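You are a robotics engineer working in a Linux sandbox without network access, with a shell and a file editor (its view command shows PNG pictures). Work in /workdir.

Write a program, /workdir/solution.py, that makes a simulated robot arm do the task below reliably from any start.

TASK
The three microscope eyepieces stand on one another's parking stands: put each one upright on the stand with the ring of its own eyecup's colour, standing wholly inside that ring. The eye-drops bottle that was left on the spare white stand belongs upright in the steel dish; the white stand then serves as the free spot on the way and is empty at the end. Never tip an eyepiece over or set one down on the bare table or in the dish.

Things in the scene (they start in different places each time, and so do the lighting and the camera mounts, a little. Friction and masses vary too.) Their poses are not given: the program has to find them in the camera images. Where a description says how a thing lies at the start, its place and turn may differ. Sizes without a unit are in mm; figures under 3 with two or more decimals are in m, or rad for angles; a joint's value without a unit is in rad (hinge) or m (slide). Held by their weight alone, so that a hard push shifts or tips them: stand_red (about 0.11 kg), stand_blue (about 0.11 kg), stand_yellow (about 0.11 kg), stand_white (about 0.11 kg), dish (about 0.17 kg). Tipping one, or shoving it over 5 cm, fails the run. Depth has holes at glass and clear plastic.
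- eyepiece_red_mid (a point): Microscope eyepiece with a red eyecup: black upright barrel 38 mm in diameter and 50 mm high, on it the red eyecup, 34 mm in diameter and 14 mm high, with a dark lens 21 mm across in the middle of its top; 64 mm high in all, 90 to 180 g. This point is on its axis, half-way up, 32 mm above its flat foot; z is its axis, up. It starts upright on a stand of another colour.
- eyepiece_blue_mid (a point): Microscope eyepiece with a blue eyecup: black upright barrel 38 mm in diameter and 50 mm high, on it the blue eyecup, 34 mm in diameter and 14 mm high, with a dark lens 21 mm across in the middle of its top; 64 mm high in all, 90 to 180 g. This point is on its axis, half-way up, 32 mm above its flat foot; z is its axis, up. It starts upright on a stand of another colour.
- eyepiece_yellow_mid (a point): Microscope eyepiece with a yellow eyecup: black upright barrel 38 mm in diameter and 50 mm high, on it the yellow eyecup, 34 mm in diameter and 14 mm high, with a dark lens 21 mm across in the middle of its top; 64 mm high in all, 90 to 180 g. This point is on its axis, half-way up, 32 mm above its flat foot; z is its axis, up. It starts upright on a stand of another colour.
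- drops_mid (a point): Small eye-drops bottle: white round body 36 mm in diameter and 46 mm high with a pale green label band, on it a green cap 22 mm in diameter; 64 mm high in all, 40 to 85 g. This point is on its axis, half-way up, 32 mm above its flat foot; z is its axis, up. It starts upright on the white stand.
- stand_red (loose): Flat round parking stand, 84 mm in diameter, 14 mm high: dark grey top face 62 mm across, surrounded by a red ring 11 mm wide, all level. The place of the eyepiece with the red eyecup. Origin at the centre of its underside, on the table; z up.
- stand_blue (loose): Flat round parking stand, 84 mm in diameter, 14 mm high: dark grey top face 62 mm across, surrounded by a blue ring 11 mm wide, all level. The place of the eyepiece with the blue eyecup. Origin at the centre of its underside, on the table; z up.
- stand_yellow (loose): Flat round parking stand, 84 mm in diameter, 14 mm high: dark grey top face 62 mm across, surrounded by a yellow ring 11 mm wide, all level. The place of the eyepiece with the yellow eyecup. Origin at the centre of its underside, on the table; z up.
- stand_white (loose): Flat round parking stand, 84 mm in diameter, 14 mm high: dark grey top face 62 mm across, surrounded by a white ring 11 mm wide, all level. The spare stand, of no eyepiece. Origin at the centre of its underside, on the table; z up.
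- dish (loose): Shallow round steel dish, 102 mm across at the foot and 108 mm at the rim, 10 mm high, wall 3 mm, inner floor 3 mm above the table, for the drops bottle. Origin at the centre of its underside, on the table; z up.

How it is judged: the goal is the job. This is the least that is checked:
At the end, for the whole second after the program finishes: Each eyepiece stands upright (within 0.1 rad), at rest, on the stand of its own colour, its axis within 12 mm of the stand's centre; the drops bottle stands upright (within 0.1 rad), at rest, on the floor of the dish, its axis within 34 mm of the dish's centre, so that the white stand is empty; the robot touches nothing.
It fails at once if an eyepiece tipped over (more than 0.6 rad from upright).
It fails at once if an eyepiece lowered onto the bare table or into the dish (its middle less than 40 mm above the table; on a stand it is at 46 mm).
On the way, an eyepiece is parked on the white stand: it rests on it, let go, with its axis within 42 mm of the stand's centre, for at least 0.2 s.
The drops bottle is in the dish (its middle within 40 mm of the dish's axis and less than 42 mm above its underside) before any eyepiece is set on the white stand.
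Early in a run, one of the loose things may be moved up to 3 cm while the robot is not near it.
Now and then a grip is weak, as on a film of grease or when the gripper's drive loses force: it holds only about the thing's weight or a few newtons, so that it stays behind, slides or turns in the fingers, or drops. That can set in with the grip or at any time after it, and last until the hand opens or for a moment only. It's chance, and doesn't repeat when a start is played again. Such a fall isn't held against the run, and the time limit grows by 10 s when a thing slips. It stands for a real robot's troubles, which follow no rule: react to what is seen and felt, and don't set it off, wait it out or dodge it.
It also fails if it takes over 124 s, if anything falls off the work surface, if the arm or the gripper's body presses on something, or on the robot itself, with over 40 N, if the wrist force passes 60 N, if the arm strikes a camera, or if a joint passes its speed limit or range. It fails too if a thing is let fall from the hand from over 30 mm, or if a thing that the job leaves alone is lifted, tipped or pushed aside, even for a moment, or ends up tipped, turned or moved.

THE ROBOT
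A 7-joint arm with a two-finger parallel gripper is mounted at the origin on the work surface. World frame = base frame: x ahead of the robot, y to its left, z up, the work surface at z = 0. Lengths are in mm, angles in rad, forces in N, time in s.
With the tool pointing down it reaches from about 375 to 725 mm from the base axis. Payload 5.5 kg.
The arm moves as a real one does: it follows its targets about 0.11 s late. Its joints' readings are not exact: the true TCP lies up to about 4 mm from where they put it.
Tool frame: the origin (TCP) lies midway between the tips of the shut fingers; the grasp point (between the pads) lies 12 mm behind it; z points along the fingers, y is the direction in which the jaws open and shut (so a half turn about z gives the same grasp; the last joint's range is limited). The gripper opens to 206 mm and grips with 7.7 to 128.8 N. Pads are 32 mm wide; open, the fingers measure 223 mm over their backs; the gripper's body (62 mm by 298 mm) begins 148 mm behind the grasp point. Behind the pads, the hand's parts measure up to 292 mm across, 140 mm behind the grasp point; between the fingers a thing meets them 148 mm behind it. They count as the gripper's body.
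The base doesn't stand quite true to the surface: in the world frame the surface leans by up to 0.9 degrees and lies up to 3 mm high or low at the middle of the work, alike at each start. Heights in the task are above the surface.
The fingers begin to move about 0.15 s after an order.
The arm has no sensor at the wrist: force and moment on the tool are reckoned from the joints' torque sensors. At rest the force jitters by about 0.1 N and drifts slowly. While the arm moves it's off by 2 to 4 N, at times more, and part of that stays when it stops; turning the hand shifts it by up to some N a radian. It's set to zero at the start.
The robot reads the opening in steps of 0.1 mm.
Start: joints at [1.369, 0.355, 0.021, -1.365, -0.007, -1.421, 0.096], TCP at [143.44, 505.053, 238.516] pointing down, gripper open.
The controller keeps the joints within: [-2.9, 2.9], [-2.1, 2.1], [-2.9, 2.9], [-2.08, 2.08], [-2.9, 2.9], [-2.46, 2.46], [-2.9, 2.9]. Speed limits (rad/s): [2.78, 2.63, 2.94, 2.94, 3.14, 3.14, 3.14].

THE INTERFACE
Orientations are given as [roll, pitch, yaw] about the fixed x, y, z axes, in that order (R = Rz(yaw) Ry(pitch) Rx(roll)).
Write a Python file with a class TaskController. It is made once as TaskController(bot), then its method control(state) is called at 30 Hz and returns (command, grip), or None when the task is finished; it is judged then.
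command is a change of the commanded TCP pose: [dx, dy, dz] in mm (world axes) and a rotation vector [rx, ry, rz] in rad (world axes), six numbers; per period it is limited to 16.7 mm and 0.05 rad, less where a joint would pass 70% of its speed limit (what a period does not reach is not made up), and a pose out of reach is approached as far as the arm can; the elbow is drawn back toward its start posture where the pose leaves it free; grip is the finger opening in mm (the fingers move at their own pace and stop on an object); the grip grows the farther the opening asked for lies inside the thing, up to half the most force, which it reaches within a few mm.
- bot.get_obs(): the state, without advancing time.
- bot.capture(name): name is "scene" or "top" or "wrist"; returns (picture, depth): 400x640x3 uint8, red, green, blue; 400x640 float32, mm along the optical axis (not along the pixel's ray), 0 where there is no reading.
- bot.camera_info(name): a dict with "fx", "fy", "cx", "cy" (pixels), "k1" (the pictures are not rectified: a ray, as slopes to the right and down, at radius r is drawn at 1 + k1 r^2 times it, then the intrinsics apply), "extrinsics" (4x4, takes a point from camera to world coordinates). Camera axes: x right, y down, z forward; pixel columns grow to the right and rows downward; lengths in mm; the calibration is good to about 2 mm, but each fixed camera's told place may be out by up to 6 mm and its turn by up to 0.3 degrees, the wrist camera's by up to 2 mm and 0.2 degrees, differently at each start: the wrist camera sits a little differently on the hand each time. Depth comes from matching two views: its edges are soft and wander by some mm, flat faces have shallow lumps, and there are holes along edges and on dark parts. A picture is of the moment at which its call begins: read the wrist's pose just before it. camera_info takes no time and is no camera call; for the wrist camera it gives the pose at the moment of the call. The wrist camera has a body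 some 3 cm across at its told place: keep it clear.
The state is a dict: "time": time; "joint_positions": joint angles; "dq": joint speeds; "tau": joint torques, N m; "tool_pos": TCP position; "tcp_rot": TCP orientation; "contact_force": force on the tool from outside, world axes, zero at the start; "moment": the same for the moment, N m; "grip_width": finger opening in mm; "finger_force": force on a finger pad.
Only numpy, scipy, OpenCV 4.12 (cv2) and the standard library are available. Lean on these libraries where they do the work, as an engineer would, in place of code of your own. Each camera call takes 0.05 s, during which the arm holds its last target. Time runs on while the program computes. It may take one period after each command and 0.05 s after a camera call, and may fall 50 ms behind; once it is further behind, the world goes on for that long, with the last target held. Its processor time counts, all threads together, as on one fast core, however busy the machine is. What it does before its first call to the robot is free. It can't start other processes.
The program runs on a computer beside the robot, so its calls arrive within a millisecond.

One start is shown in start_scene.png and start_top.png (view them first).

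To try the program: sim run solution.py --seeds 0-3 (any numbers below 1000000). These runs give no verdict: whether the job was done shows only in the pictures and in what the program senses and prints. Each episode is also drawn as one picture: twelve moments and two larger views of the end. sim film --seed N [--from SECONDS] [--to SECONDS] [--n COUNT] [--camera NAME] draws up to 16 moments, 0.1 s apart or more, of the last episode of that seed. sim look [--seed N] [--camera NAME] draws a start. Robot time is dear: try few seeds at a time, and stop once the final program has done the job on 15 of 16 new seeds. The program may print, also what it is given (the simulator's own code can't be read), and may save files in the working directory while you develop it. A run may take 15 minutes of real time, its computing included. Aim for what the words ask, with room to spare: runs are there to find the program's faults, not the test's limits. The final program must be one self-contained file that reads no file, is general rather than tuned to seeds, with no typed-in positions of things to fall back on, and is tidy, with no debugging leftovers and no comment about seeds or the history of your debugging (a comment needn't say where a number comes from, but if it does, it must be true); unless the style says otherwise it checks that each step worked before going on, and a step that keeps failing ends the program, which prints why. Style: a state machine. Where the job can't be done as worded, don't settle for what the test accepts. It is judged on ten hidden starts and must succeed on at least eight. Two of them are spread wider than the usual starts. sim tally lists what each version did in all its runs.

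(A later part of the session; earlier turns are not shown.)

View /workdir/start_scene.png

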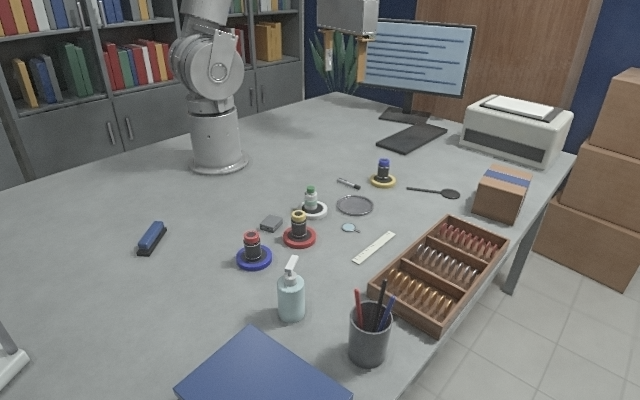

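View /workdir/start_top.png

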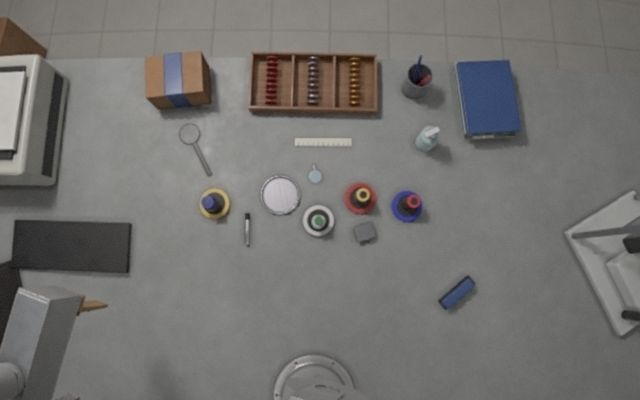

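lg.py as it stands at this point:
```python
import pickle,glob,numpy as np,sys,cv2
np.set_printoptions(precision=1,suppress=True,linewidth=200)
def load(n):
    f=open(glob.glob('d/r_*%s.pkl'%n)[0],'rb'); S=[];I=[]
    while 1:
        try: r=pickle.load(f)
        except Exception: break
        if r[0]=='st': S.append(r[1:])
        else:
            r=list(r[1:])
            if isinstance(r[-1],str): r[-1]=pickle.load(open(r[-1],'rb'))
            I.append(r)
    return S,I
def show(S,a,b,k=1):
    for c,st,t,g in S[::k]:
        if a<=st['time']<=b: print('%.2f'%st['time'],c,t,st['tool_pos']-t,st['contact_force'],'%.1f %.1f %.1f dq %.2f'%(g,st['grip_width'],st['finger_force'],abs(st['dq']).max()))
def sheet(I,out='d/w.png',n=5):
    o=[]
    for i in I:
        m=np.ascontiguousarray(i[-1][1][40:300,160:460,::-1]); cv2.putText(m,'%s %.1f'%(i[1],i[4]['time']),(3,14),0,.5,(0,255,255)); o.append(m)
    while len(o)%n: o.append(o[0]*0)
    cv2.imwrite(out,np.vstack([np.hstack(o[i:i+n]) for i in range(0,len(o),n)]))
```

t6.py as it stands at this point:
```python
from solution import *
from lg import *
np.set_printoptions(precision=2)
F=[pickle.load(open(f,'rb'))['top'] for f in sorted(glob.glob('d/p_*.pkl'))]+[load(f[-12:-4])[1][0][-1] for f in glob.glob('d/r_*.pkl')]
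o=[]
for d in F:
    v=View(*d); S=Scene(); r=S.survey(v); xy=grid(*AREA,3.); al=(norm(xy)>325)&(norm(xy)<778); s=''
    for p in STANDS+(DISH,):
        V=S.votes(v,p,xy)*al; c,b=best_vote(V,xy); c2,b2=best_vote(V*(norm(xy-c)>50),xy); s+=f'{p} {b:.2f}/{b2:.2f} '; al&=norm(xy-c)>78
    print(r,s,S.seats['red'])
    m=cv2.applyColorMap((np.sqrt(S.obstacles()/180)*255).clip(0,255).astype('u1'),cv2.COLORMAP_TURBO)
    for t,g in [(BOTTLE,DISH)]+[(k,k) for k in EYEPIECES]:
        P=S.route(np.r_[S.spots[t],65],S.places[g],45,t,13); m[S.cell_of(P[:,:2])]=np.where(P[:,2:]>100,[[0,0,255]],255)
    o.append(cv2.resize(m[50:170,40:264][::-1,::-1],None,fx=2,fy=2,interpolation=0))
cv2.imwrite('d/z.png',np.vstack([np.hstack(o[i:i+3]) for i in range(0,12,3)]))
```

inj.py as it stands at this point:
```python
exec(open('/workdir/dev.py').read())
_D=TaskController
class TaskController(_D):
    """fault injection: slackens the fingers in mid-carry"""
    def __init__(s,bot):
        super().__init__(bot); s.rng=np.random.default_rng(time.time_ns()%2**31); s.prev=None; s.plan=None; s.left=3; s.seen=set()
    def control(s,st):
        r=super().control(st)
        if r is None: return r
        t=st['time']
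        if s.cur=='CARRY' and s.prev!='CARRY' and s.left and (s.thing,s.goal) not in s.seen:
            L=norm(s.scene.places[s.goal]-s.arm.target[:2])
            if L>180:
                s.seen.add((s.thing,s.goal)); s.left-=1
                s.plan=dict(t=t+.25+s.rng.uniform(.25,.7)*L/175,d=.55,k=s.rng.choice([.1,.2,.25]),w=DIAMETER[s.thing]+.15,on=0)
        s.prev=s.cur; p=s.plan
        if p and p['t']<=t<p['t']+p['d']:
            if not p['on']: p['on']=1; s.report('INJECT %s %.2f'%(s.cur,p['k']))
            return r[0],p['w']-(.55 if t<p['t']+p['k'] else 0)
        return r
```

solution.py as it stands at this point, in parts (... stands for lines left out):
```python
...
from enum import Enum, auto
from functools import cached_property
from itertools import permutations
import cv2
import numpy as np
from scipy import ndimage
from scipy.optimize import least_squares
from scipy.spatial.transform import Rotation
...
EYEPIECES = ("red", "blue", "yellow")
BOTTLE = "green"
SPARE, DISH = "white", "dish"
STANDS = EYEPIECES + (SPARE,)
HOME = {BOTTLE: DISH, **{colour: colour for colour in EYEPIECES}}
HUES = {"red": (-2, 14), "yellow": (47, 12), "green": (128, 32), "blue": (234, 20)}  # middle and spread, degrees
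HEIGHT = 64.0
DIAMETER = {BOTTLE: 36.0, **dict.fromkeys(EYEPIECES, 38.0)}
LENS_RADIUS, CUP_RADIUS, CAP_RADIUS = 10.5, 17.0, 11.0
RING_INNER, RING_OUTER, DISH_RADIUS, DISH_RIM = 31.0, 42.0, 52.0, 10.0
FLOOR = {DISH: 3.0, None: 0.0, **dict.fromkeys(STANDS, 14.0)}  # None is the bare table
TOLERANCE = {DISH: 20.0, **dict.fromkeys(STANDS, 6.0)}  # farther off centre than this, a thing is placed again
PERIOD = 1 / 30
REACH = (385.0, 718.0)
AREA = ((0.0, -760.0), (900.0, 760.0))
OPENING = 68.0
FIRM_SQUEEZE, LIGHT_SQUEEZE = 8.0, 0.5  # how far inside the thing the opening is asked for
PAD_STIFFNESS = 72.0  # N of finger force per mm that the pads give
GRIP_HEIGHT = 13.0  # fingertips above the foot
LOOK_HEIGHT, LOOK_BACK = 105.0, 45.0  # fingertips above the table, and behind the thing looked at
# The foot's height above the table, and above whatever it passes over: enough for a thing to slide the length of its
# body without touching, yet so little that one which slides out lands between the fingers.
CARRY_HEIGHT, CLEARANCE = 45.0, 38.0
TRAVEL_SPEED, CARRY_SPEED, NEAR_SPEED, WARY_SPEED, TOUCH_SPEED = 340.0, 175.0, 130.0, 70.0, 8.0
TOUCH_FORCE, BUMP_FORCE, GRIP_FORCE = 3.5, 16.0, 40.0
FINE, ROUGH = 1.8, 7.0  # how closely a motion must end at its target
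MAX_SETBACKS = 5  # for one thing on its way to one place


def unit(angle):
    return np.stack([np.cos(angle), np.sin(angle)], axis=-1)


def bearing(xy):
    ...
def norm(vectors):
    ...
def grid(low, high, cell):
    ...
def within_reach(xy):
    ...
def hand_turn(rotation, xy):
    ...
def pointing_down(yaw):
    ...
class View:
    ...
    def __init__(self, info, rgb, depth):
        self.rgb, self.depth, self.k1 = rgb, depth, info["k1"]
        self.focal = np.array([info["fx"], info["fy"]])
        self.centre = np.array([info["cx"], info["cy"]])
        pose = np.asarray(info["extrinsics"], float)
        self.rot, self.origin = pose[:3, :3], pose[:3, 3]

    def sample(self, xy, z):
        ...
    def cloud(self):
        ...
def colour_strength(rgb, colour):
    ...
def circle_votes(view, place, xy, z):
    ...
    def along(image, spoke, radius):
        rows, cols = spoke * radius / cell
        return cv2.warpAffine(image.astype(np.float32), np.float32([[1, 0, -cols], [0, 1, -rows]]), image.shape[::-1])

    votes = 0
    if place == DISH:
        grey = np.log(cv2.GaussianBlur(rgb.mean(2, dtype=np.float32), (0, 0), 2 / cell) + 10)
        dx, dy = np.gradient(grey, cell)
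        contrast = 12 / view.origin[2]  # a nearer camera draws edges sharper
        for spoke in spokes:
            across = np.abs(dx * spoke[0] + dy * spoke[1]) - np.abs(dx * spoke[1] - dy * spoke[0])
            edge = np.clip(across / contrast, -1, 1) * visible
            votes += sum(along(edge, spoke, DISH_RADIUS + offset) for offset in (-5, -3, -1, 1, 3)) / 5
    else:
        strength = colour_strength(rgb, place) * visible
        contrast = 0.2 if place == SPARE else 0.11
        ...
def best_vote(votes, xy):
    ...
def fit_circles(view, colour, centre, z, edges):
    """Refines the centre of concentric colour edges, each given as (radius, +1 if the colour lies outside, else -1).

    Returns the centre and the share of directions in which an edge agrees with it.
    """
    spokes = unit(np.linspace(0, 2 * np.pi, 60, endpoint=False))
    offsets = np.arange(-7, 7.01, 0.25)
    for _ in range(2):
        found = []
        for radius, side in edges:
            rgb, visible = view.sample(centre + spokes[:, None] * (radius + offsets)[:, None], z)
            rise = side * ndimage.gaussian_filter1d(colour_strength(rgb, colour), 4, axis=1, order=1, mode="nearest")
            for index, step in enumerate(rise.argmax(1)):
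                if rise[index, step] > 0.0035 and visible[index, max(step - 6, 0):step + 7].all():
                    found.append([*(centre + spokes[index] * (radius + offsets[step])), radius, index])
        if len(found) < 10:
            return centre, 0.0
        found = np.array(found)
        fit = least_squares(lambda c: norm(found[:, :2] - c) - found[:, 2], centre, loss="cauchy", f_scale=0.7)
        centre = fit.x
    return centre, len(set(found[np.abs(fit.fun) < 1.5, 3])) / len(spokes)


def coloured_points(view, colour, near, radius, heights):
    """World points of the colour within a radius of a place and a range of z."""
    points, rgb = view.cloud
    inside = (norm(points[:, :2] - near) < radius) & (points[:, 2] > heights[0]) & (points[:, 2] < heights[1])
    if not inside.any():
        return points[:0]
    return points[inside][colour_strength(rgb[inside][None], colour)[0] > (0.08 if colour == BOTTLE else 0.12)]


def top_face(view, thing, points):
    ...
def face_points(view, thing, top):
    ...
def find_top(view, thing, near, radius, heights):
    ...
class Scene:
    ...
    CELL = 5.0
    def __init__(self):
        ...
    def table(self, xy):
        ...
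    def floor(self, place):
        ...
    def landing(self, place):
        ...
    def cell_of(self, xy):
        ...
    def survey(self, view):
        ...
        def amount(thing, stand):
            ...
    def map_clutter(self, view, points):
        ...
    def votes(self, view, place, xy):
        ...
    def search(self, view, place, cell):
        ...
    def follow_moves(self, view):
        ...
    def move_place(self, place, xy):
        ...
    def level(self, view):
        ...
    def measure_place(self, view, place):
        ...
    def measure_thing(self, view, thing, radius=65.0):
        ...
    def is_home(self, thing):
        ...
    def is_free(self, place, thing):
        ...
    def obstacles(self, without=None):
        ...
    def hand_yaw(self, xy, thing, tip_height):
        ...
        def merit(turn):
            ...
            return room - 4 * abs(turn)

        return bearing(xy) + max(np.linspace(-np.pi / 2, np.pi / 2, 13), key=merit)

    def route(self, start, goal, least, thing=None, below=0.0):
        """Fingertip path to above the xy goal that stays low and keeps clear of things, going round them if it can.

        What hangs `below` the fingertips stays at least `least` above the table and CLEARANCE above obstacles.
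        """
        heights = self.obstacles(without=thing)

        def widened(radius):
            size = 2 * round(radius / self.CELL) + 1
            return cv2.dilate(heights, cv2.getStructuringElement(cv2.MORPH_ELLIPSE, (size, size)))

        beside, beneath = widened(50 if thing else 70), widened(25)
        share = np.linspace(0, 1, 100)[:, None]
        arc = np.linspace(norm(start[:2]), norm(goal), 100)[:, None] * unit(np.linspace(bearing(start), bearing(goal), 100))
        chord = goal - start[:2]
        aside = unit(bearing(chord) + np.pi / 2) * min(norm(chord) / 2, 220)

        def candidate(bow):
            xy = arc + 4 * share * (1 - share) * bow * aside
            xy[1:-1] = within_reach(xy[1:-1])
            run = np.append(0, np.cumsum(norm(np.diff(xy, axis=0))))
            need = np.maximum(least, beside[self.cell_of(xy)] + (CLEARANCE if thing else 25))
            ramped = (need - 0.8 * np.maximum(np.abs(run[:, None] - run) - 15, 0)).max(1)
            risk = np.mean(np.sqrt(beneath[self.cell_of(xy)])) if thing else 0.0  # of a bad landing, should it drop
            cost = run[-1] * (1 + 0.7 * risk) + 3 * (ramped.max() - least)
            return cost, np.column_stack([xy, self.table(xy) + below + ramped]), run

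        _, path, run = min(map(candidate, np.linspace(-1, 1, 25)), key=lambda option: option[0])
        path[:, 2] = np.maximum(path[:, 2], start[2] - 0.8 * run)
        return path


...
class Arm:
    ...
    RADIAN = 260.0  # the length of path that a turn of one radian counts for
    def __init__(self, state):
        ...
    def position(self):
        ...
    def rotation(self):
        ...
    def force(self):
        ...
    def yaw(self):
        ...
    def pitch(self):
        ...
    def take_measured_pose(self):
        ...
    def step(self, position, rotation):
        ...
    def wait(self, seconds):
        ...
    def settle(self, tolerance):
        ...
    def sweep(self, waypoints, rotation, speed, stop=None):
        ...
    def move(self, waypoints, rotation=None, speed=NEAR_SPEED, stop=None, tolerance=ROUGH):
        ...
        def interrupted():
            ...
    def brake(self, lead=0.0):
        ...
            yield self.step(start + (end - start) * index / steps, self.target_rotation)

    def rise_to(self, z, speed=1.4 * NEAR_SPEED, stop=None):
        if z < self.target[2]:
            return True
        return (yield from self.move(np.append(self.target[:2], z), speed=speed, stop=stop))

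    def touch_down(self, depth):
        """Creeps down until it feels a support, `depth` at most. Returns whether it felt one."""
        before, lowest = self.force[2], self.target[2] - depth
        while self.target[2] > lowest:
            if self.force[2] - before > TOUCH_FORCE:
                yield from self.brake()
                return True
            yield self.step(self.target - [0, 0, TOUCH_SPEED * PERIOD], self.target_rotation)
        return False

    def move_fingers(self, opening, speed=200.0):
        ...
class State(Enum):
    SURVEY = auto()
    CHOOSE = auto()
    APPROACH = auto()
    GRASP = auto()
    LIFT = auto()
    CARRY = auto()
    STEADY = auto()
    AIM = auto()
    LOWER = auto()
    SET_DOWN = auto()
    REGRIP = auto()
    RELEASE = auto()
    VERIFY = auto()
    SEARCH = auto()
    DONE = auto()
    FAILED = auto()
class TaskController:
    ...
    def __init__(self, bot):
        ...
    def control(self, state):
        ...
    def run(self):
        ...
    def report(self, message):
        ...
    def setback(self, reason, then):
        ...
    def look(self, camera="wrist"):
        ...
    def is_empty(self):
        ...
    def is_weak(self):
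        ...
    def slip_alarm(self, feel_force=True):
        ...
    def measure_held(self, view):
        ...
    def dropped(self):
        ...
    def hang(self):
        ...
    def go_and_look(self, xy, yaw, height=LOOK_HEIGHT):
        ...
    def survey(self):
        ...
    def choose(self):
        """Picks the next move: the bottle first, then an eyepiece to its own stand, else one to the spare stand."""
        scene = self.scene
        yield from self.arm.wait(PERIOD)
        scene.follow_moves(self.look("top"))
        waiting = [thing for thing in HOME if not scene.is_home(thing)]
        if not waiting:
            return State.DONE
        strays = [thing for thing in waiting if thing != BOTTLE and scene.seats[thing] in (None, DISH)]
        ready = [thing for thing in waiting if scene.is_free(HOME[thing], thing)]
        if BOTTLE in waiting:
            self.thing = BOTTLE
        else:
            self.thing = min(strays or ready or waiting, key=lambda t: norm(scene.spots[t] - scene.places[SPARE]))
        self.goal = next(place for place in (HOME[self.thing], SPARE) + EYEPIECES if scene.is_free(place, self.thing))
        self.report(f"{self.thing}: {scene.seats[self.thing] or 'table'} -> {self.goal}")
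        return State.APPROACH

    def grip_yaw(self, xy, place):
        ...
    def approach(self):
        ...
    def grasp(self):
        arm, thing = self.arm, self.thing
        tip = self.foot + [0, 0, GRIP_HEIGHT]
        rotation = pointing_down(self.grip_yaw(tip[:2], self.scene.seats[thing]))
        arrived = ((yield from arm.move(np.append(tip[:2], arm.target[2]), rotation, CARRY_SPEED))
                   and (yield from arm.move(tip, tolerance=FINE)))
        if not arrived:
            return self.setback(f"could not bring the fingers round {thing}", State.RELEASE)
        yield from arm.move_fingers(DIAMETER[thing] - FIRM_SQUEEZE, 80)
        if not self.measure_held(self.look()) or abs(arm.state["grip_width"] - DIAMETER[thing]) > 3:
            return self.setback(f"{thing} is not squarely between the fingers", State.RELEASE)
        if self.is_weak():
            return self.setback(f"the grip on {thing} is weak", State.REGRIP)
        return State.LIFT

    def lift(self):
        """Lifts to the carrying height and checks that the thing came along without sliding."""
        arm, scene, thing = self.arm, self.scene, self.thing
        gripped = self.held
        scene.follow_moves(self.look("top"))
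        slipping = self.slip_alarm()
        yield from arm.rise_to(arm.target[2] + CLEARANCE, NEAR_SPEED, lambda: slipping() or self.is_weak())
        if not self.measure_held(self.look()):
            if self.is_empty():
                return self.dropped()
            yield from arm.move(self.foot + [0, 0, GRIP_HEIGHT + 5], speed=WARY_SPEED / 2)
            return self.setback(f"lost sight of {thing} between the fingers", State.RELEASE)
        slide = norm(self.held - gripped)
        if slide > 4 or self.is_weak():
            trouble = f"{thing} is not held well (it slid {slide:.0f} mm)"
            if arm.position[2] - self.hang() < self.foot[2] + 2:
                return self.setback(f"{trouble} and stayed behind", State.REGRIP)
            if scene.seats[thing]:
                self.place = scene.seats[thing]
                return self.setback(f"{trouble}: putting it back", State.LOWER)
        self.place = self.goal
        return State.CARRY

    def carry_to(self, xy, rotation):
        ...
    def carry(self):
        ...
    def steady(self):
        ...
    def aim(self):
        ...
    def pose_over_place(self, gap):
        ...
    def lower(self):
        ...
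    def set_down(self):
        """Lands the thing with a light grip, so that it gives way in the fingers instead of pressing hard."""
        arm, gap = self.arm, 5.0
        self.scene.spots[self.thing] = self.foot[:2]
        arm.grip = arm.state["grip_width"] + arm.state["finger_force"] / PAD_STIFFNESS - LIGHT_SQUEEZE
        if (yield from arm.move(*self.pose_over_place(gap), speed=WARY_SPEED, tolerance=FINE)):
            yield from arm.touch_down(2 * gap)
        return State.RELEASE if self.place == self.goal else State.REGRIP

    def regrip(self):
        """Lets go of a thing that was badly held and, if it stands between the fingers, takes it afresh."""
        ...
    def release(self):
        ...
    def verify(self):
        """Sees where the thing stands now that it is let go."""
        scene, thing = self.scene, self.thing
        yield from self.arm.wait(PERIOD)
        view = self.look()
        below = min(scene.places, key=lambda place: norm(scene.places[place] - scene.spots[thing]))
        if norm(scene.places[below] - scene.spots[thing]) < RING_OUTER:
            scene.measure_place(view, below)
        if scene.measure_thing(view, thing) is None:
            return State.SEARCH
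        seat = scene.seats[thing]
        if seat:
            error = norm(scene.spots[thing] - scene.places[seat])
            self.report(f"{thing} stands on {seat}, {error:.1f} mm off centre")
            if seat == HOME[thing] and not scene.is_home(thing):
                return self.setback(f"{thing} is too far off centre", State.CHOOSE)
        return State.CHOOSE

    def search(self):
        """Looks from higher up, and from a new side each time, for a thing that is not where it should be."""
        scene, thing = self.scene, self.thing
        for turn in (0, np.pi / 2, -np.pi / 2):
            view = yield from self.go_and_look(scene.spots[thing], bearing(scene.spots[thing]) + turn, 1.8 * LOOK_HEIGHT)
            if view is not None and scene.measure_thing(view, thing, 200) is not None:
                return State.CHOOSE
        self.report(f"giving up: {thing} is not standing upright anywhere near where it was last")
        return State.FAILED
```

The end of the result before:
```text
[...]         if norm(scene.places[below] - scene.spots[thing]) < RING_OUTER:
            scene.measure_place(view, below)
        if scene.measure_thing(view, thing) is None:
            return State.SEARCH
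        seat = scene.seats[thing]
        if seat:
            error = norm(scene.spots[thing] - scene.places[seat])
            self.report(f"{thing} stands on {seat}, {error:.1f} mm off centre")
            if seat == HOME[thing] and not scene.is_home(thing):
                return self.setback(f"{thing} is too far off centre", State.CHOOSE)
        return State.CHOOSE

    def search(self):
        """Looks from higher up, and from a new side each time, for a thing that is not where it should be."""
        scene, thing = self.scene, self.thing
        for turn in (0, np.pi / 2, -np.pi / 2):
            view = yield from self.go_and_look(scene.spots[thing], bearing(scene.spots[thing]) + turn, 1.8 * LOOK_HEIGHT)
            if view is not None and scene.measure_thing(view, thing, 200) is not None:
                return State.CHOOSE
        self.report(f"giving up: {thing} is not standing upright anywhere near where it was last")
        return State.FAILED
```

```bash
cd /workdir; python3 - <<'E'
s=open('solution.py').read()
def rep(a,b):
    global s
    assert s.count(a)==1,(a,s.count(a)); s=s.replace(a,b)
rep('''        arc = np.linspace(norm(start[:2]), norm(goal), 100)[:, None] * unit(np.linspace(bearing(start), bearing(goal), 100))
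''','''        radii, angles = np.linspace([norm(start[:2]), bearing(start)], [norm(goal), bearing(goal)], len(share)).T
        arc = radii[:, None] * unit(angles)
''')
rep('''            view = yield from self.go_and_look(scene.spots[thing], bearing(scene.spots[thing]) + turn, 1.8 * LOOK_HEIGHT)
''','''            spot = scene.spots[thing]
            view = yield from self.go_and_look(spot, bearing(spot) + turn, 1.8 * LOOK_HEIGHT)
''')
rep("MAX_SETBACKS = 5","MAX_SETBACKS = 7")
rep("        if BOTTLE in waiting:\n","        if BOTTLE in waiting and not strays:\n")
rep('''        tip = self.foot + [0, 0, GRIP_HEIGHT]
''','''        tip = self.foot + [0, 0, GRIP_HEIGHT]
        tip[2] = max(tip[2], self.scene.table(tip[:2]) + FLOOR[SPARE] + 6)  # clear of any stand next to a dropped thing
''')
rep("        gripped = self.held\n","        gripped, start = self.held, arm.target\n")
rep("self.foot + [0, 0, GRIP_HEIGHT + 5], speed","start + [0, 0, 5], speed")
rep('''            yield from arm.touch_down(2 * gap)
''','''            yield from arm.touch_down(2 * gap)
        elif self.measure_held(self.look()) and arm.position[2] - self.hang() > self.foot[2] + 2 * gap:
            yield from arm.move_fingers(DIAMETER[self.thing] - FIRM_SQUEEZE)
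            return self.setback(f"could not bring {self.thing} down onto {self.place}", State.CARRY)
''')
rep('''        if seat:
            error = norm(scene.spots[thing] - scene.places[seat])
            self.report(f"{thing} stands on {seat}, {error:.1f} mm off centre")
            if seat == HOME[thing] and not scene.is_home(thing):
                return self.setback(f"{thing} is too far off centre", State.CHOOSE)
        return State.CHOOSE
''','''        if seat != self.goal:
            return self.setback(f"{thing} stands on {seat or 'the table'}, not on {self.goal}", State.CHOOSE)
        self.report(f"{thing} stands on {seat}, {norm(scene.spots[thing] - scene.places[seat]):.1f} mm off centre")
        if seat == HOME[thing] and not scene.is_home(thing):
            return self.setback(f"{thing} is too far off centre", State.CHOOSE)
        return State.CHOOSE
''')
rep('''    def touch_down(self, depth):
        """Creeps down until it feels a support, `depth` at most. Returns whether it felt one."""''','''    def touch_down(self, depth):
        """Creeps down until it feels a support, `depth` at most: in a weak grip the thing gives way unfelt."""''')
rep('''                yield from self.brake()
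                return True
            yield self.step(self.target - [0, 0, TOUCH_SPEED * PERIOD], self.target_rotation)
        return False
''','''                yield from self.brake()
                break
            yield self.step(self.target - [0, 0, TOUCH_SPEED * PERIOD], self.target_rotation)
''')
rep("What hangs `below` the fingertips stays at least `least` above the table and CLEARANCE above obstacles.","The lowest point, `below` the fingertips if a thing is held, stays at least `least` above the table.")
open('solution.py','w').write(s)
E
awk 'length>120{print FILENAME": "FNR}' solution.py; rm d/r_* d/i_*; sim run inj.py --seeds 20-22 | grep -v -e drawn -e '->'
```

```text
seed 20: ran (88.68 s, 0.35 s of it while the program computed)
  peaks (forces smoothed over 0.04 s; joint_speed as a share of its limit): {'wrist_N': 17.9, 'joint_speed': 0.37}
  printed:
    d/r_1799225771776569038.pkl
       7.7 s  INJECT CARRY 0.10
       8.7 s  green slipped out of the fingers
      10.5 s  green stands on the table, not on dish
      22.6 s  green stands on dish, 2.1 mm off centre
      34.1 s  blue stands on white, 1.1 mm off centre
      40.5 s  INJECT CARRY 0.25
      40.8 s  stopped short of yellow with yellow still in the hand
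      41.4 s  yellow slipped out of the fingers
      43.2 s  yellow stands on the table, not on yellow
      53.3 s  yellow stands on yellow, 1.1 mm off centre
      60.9 s  INJECT CARRY 0.25
      61.8 s  red slipped out of the fingers
      63.2 s  red stands on the table, not on red
      75.2 s  red stands on red, 0.8 mm off centre
      87.2 s  blue stands on blue, 0.7 mm off centre
      87.3 s  DONE
seed 21: ran (54.0 s, 0.4 s of it while the program computed)
  peaks (forces smoothed over 0.04 s; joint_speed as a share of its limit): {'wrist_N': 21.56, 'joint_speed': 0.4}
  printed:
    d/r_1799225771788711976.pkl
       7.5 s  INJECT CARRY 0.20
       7.9 s  stopped short of dish with green still in the hand
       8.4 s  green slipped out of the fingers
      10.2 s  green stands on the table, not on dish
      22.0 s  green stands on dish, 2.9 mm off centre
      34.4 s  blue stands on white, 1.2 mm off centre
      38.7 s  yellow is not held well (it slid 0 mm) and stayed behind
      42.2 s  stopped short of yellow with yellow still in the hand
      43.0 s  INJECT CARRY 0.10
      44.0 s  yellow slipped out of the fingers
      52.6 s  giving up: yellow is not standing upright anywhere near where it was last
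      52.6 s  FAILED
seed 22: ran (62.16 s, 0.38 s of it while the program computed)
  peaks (forces smoothed over 0.04 s; joint_speed as a share of its limit): {'wrist_N': 19.19, 'joint_speed': 0.41}
  printed:
    d/r_1799225771783512483.pkl
      12.3 s  green stands on dish, 1.1 mm off centre
      18.8 s  INJECT CARRY 0.20
      19.1 s  stopped short of white with red still in the hand
      19.7 s  red slipped out of the fingers
      21.1 s  red stands on the table, not on white
      33.5 s  red stands on white, 2.2 mm off centre
      43.7 s  blue stands on blue, 0.7 mm off centre
      51.6 s  INJECT CARRY 0.10
      52.5 s  yellow slipped out of the fingers
      60.8 s  giving up: yellow is not standing upright anywhere near where it was last
      60.8 s  FAILED
3 run
```

```bash
cd /workdir; python3 - <<'E'
from lg import *
o=[]
for n,t in (('1976',43.2),('2483',51.8)):
    S,I=load(n); show(S,t,t+.6,4); W=[i for i in I if i[0]=='wrist'][-7:-2]; o+=W
sheet(o)
E
```

View /workdir/d/w.png

```text
43.27 CARRY [651.4 123.7  73. ] [4.8 0.2 3.5] [ 2.2 -0.4 -1.3] 30.0 37.9 2.6 dq 0.13
43.40 CARRY [651.4 123.7  73. ] [2.8 0.7 2.4] [ 1.2 -1.3  0.5] 30.0 38.1 0.0 dq 0.04
43.53 STEADY [651.4 123.7  73. ] [0.3 0.1 1. ] [ 1.2 -0.3  0.3] 30.0 38.2 0.0 dq 0.01
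43.77 STEADY [651.4 123.7  73. ] [0.1 0.  0.9] [ 1.6 -0.1  0.2] 30.0 38.2 0.0 dq 0.00
51.88 CARRY [418.6   4.6  56.3] [-0.1 -3.8  1.2] [-0.7 -3.1  1.7] 30.0 38.0 0.1 dq 0.08
52.06 STEADY [418.6   4.6  56.3] [-0.5 -3.7  0.9] [-0.3  0.9  1.3] 30.0 38.2 0.0 dq 0.03
52.24 STEADY [418.6   4.6  56.3] [-0.1 -1.6  0.4] [-0.8  0.5  1.2] 30.0 38.2 0.0 dq 0.01
```

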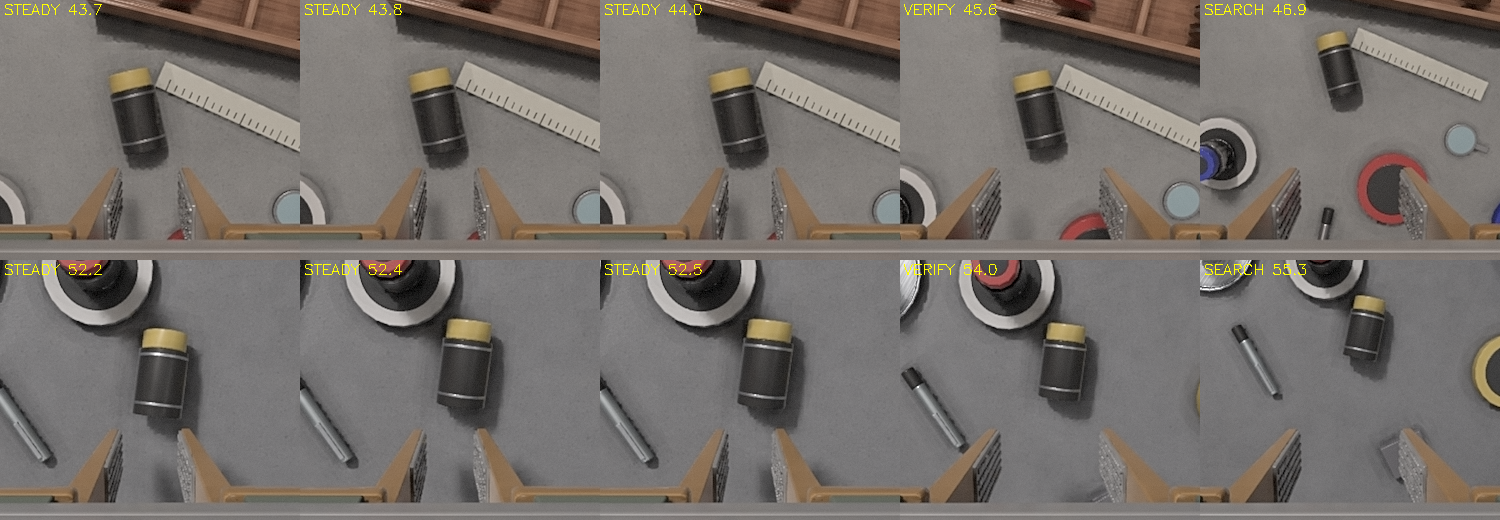

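```bash
cd /workdir; md5sum solution.py; sim run solution.py --seeds 100-107 | grep -v -e '->' -e printed
```

```text
0a8098d0a73898d3ebe679c8b023a47f  solution.py
seed 100: ran (62.4 s, 0.37 s of it while the program computed)
  peaks (forces smoothed over 0.04 s; joint_speed as a share of its limit): {'wrist_N': 19.34, 'joint_speed': 0.26}
      14.9 s  green stands on dish, 2.5 mm off centre
      27.0 s  yellow stands on white, 1.6 mm off centre
      37.3 s  red stands on red, 1.0 mm off centre
      49.8 s  blue stands on blue, 0.4 mm off centre
      61.0 s  yellow stands on yellow, 0.9 mm off centre
      61.0 s  done: the bottle is in the dish and each eyepiece on its own stand
seed 101: ran (67.42 s, 0.35 s of it while the program computed)
  peaks (forces smoothed over 0.04 s; joint_speed as a share of its limit): {'wrist_N': 18.94, 'joint_speed': 0.34}
      13.7 s  green stands on dish, 0.6 mm off centre
      25.1 s  blue stands on white, 1.6 mm off centre
      37.5 s  yellow stands on yellow, 1.3 mm off centre
      51.8 s  red stands on red, 1.3 mm off centre
      57.2 s  blue is not held well (it slid 0 mm) and stayed behind
      66.0 s  blue stands on blue, 1.3 mm off centre
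      66.1 s  done: the bottle is in the dish and each eyepiece on its own stand
seed 102: ran (69.02 s, 0.37 s of it while the program computed)
  peaks (forces smoothed over 0.04 s; joint_speed as a share of its limit): {'wrist_N': 19.25, 'joint_speed': 0.26}
      13.0 s  green stands on dish, 4.1 mm off centre
      25.8 s  red stands on white, 2.0 mm off centre
      38.4 s  blue stands on blue, 1.0 mm off centre
      43.2 s  yellow is not held well (it slid 0 mm) and stayed behind
      52.1 s  yellow stands on yellow, 0.5 mm off centre
      67.6 s  red stands on red, 1.4 mm off centre
      67.7 s  done: the bottle is in the dish and each eyepiece on its own stand
seed 103: ran (65.4 s, 0.37 s of it while the program computed)
  peaks (forces smoothed over 0.04 s; joint_speed as a share of its limit): {'wrist_N': 21.8, 'joint_speed': 0.41}
       7.1 s  green is not held well (it slid 0 mm) and stayed behind
      17.0 s  green stands on dish, 2.9 mm off centre
      28.1 s  red stands on white, 0.7 mm off centre
      38.7 s  blue stands on blue, 0.3 mm off centre
      43.2 s  yellow is not held well (it slid 0 mm) and stayed behind
      51.1 s  yellow stands on yellow, 1.5 mm off centre
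      64.0 s  red stands on red, 1.3 mm off centre
      64.0 s  done: the bottle is in the dish and each eyepiece on its own stand
seed 104: ran (79.35 s, 0.38 s of it while the program computed)
  peaks (forces smoothed over 0.04 s; joint_speed as a share of its limit): {'wrist_N': 22.31, 'joint_speed': 0.32}
       6.8 s  green is not squarely between the fingers
       8.6 s  green stands on white, not on dish
      12.3 s  green is not squarely between the fingers
      14.1 s  green stands on white, not on dish
      26.9 s  green stands on dish, 1.7 mm off centre
      31.8 s  yellow is not held well (it slid 0 mm) and stayed behind
      40.6 s  yellow stands on white, 0.5 mm off centre
      52.0 s  red stands on red, 0.3 mm off centre
      64.3 s  blue stands on blue, 0.6 mm off centre
      77.9 s  yellow stands on yellow, 2.1 mm off centre
      78.0 s  done: the bottle is in the dish and each eyepiece on its own stand
seed 105: ran (72.69 s, 0.36 s of it while the program computed)
  peaks (forces smoothed over 0.04 s; joint_speed as a share of its limit): {'wrist_N': 19.08, 'joint_speed': 0.29}
      13.9 s  green stands on dish, 2.3 mm off centre
      26.0 s  red stands on white, 0.9 mm off centre
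      40.2 s  blue stands on blue, 1.2 mm off centre
      46.6 s  yellow is not held well (it slid 0 mm) and stayed behind
      49.0 s  yellow is not held well (it slid 0 mm) and stayed behind
      57.4 s  yellow stands on yellow, 1.3 mm off centre
      71.3 s  red stands on red, 1.6 mm off centre
      71.3 s  done: the bottle is in the dish and each eyepiece on its own stand
seed 106: ran (54.97 s, 0.38 s of it while the program computed)
  peaks (forces smoothed over 0.04 s; joint_speed as a share of its limit): {'wrist_N': 6.33, 'joint_speed': 0.27}
       5.5 s  green is not squarely between the fingers
      12.4 s  green is not squarely between the fingers
      19.3 s  green is not squarely between the fingers
      26.1 s  green is not squarely between the fingers
      33.0 s  green is not squarely between the fingers
      39.9 s  green is not squarely between the fingers
      46.7 s  green is not squarely between the fingers
      53.6 s  giving up after 8 setbacks: green is not squarely between the fingers
seed 107: ran (67.77 s, 0.35 s of it while the program computed)
  peaks (forces smoothed over 0.04 s; joint_speed as a share of its limit): {'wrist_N': 24.81, 'joint_speed': 0.28}
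      13.2 s  green stands on dish, 2.7 mm off centre
      24.6 s  blue stands on white, 1.5 mm off centre
      38.5 s  yellow stands on yellow, 1.0 mm off centre
      45.2 s  stopped short of red with red still in the hand
      51.5 s  red stands on red, 0.6 mm off centre
      56.9 s  blue is not held well (it slid 1 mm) and stayed behind
      66.3 s  blue stands on blue, 0.5 mm off centre
      66.4 s  done: the bottle is in the dish and each eyepiece on its own stand
seed 100 drawn, picture: /workdir/pics/film_51_100.png
seed 101 drawn, picture: /workdir/pics/film_51_101.png
seed 102 drawn, picture: /workdir/pics/film_51_102.png
seed 103 drawn, picture: /workdir/pics/film_51_103.png
seed 104 drawn, picture: /workdir/pics/film_51_104.png
seed 105 drawn, picture: /workdir/pics/film_51_105.png
seed 106 drawn, picture: /workdir/pics/film_51_106.png
seed 107 drawn, picture: /workdir/pics/film_51_107.png
8 run
```

```bash
cd /workdir; cat > short.py <<'E'
exec(open('/workdir/dev.py').read())
_D=TaskController
class TaskController(_D):
    def control(s,st):
        if st['time']>12.5: s.f.flush(); return None
        return super().control(st)
E
sim run short.py --seeds 106; sim run short.py --seeds 104; cat > t8.py <<'E'
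from lg import *
from solution import *
o=[]
for f in sorted(glob.glob('d/r_*.pkl'))[-2:]:
  S,I=load(f[-12:-4])
  for c,cur,th,pl,st,d in I:
    if c!='wrist': continue
    v=View(*d); tip=st['tool_pos']; P,C=v.cloud; m=(norm(P[:,:2]-tip[:2])<55)&(P[:,2]>68)&(P[:,2]<90)&(np.argmax(C,1)==1)
    print(cur,np.median(C[m],0),np.percentile(colour_strength(C[m][None],BOTTLE),[25,50,75]).round(3).tolist(),find_top(v,BOTTLE,tip[:2],60,(50,95)))
    im=d[1][140:300,230:390]; o.append(cv2.resize(np.vstack([im[...,::-1],cv2.cvtColor((colour_strength(im,BOTTLE)*1000).clip(0,255).astype('u1'),8)]),None,fx=1.5,fy=1.5))
cv2.imwrite('d/z.png',np.hstack(o[:8]))
E
python3 t8.py
```

View /workdir/d/z.png

```text
seed 106: ran (13.82 s, 0.37 s of it while the program computed)
  peaks (forces smoothed over 0.04 s; joint_speed as a share of its limit): {'wrist_N': 6.27, 'joint_speed': 0.27}
  printed:
    d/r_1799226002225997428.pkl
       0.5 s  green: white -> dish
       5.5 s  green is not squarely between the fingers
       8.5 s  green: white -> dish
      12.4 s  green is not squarely between the fingers
seed 106 drawn, picture: /workdir/pics/film_52_106.png
1 run
seed 104: ran (13.81 s, 0.38 s of it while the program computed)
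  peaks (forces smoothed over 0.04 s; joint_speed as a share of its limit): {'wrist_N': 4.26, 'joint_speed': 0.32}
  printed:
    d/r_1799226014469329475.pkl
       0.5 s  green: white -> dish
       7.0 s  green is not squarely between the fingers
       8.7 s  green stands on white, not on dish
       8.8 s  green: white -> dish
      12.4 s  green is not squarely between the fingers
seed 104 drawn, picture: /workdir/pics/film_53_104.png
1 run
APPROACH [ 99. 129. 100.] [0.106, 0.122, 0.125] [574.1 288.2  75.5]
GRASP [57. 71. 57.] [0.047, 0.055, 0.063] None
VERIFY [82. 92. 81.] [0.043, 0.047, 0.063] None
SEARCH [100. 129. 101.] [0.106, 0.118, 0.122] [574.  287.7  75.7]
APPROACH [100. 129. 101.] [0.106, 0.118, 0.122] [574.  287.8  75.5]
GRASP [57. 70. 56.] [0.043, 0.055, 0.059] None
APPROACH [74. 96. 76.] [0.067, 0.09, 0.098] [ 557.1 -288.8   80.3]
GRASP [54.5 69.  54. ] [0.047, 0.059, 0.063] None
VERIFY [74. 94. 75.] [0.059, 0.075, 0.09] [ 557.6 -289.5   80.1]
APPROACH [72. 95. 73.] [0.067, 0.09, 0.098] [ 556.8 -289.2   80.1]
GRASP [55. 70. 55.] [0.047, 0.059, 0.063] None
```

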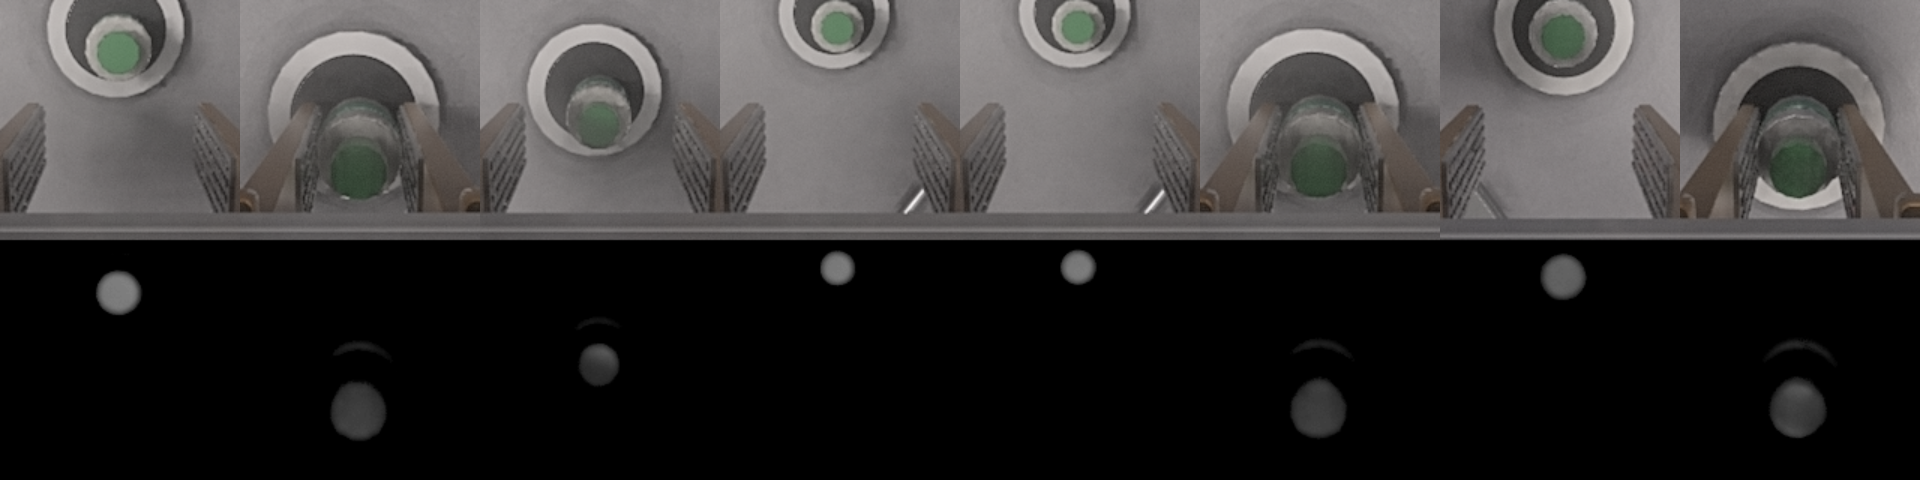

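```bash
cd /workdir; cp solution.py d/prev.py; python3 - <<'E'
s=open('solution.py').read()
def rep(a,b):
    global s
    assert s.count(a)==1,(a,s.count(a)); s=s.replace(a,b)
rep('''        self.rgb, self.depth, self.k1 = rgb, depth, info["k1"]
''','''        grey = np.median(rgb[::8, ::8], axis=(0, 1)) + 1  # mostly table: used to even out the light's tint and level
        self.rgb = cv2.transform(rgb, np.diag(min(120, 2 * grey.mean()) / grey))
        self.depth, self.k1 = depth, info["k1"]
''')
rep("contrast = 0.2 if place == SPARE else 0.11","contrast = 0.2 if place == SPARE else 0.07")
rep('''            rise = side * ndimage.gaussian_filter1d(colour_strength(rgb, colour), 4, axis=1, order=1, mode="nearest")
''','''            strength = colour_strength(rgb, colour)
            rise = side * ndimage.gaussian_filter1d(strength, 4, axis=1, order=1, mode="nearest")
            least = np.clip(0.015 * np.percentile(strength, 90), 0.0008, 0.0035)
''')
rep("rise[index, step] > 0.0035","rise[index, step] > least")
rep('''    return points[inside][colour_strength(rgb[inside][None], colour)[0] > (0.08 if colour == BOTTLE else 0.12)]
''','''    strength = colour_strength(rgb[inside][None], colour)[0]
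    return points[inside][strength > np.clip(0.4 * strength.max(), 0.02, 0.12)]  # colours fade in the hand's shadow
''')
open('solution.py','w').write(s)
E
cat > t9.py <<'E'
from lg import *
import importlib.util, solution as N
sp=importlib.util.spec_from_file_location('prev','d/prev.py'); O=importlib.util.module_from_spec(sp); sp.loader.exec_module(O)
from collections import Counter
norm=N.norm; rng=np.random.default_rng(0)
def deg(d,sat,gain,tint):
    x=d[1].astype(float); g=x.mean(2,keepdims=True); x=(g+(x-g)*sat)*gain*tint+rng.normal(0,1,x.shape)
    return d[0],x.clip(0,255).astype('u1'),d[2]
R=[load(f[-12:-4])[1] for f in sorted(glob.glob('d/r_*.pkl'))]
tops=[pickle.load(open(f,'rb'))['top'] for f in sorted(glob.glob('d/p_*.pkl'))]+[I[0][-1] for I in R]
def test(M,arg):
    out={}
    for k,d in enumerate(tops):
        S=M.Scene(); r=S.survey(M.View(*deg(d,*arg)))
        for p in N.STANDS+(N.DISH,): out['top',p,k]=None if r else S.places[p]
        out['seat','',k]=None if r else np.array([100.*(S.seats['red']=='blue')])
    for k,I in enumerate(R):
        S=M.Scene(); S.survey(M.View(*I[0][-1]))
        for j,(c,cur,th,pl,st,d) in enumerate(I):
            if c!='wrist' or cur in('STEADY','SEARCH'): continue
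            v=M.View(*deg(d,*arg)); S.level(v); tip=st['tool_pos']
            out[cur,th,k,j]=M.find_top(v,th,tip[:2],45,(tip[2]-4,tip[2]+69)) if cur in('GRASP','LIFT','AIM','LOWER') else M.find_top(v,th,tip[:2],90,(50,95))
            if cur=='AIM':
                S.places[pl]=tip[:2].copy(); out['place',pl,k,j]=S.places[pl].copy() if S.measure_place(v,pl) else None
    return out
one=np.ones(3); ref=test(N,(1,1,one)); print(len(ref),'missing',[k for k,v in ref.items() if v is None])
for name,M,arg in [('old',O,(1,1,one)),('pale',N,(.6,1,one)),('dim',N,(1,.5,one)),('both',N,(.7,.65,one)),('bright',N,(.8,1.4,one)),('warm',N,(.8,.9,np.array([1.1,1,.88]))),('green',N,(.8,.9,np.array([.94,1.06,.95])))]:
    o=test(M,arg); miss=Counter(k[:2] for k in ref if ref[k] is not None and o[k] is None)
    err={k:round(float(norm(o[k]-ref[k])),1) for k in ref if ref[k] is not None and o[k] is not None}
    print(name,dict(miss),'bad',{k:e for k,e in err.items() if e>(7 if k[0]=='top' or k[1]=='dish' else 1.5)},'extra',[k for k in ref if ref[k] is None and o[k] is not None])
E
python3 t9.py; python3 t6.py | head -13
```

```text
189 missing [('VERIFY', 'yellow', 1, 43), ('VERIFY', 'yellow', 2, 40)]
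old {('GRASP', 'green'): 4, ('VERIFY', 'green'): 1} bad {} extra []
pale {} bad {} extra []
dim {} bad {} extra []
both {} bad {} extra []
bright {} bad {('top', 'yellow', 1): 9.0, ('APPROACH', 'yellow', 0, 29): 2.3, ('VERIFY', 'yellow', 0, 43): 1.7} extra []
warm {} bad {} extra []
green {} bad {} extra []
None red 0.77/0.17 blue 0.90/0.18 yellow 0.93/0.15 white 0.93/0.15 dish 0.63/0.41  blue
None red 0.92/0.15 blue 0.99/0.15 yellow 0.97/0.15 white 0.94/0.15 dish 0.69/0.43  blue
None red 0.96/0.15 blue 0.77/0.17 yellow 0.98/0.14 white 0.96/0.13 dish 0.81/0.43  blue
None red 0.80/0.18 blue 0.93/0.15 yellow 0.99/0.14 white 0.93/0.15 dish 0.73/0.42  blue
None red 0.97/0.15 blue 0.97/0.18 yellow 0.76/0.18 white 0.98/0.14 dish 0.79/0.50  blue
None red 0.82/0.16 blue 0.87/0.19 yellow 0.98/0.16 white 0.94/0.24 dish 0.84/0.46  blue
None red 0.80/0.18 blue 0.96/0.17 yellow 0.97/0.17 white 0.92/0.19 dish 0.84/0.46  blue
None red 0.83/0.16 blue 0.77/0.15 yellow 0.96/0.14 white 0.99/0.14 dish 0.67/0.39  blue
None red 0.94/0.14 blue 0.98/0.18 yellow 0.79/0.17 white 0.96/0.20 dish 0.80/0.42  blue
None red 0.98/0.14 blue 0.97/0.15 yellow 0.97/0.14 white 0.97/0.15 dish 0.76/0.44  blue
None red 0.86/0.16 blue 0.98/0.15 yellow 0.83/0.22 white 0.98/0.19 dish 0.78/0.46  blue
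None red 0.81/0.15 blue 0.87/0.16 yellow 0.99/0.24 white 0.97/0.19 dish 0.66/0.44  blue
None red 0.77/0.18 blue 0.80/0.17 yellow 0.99/0.14 white 0.94/0.15 dish 0.87/0.44  blue
```

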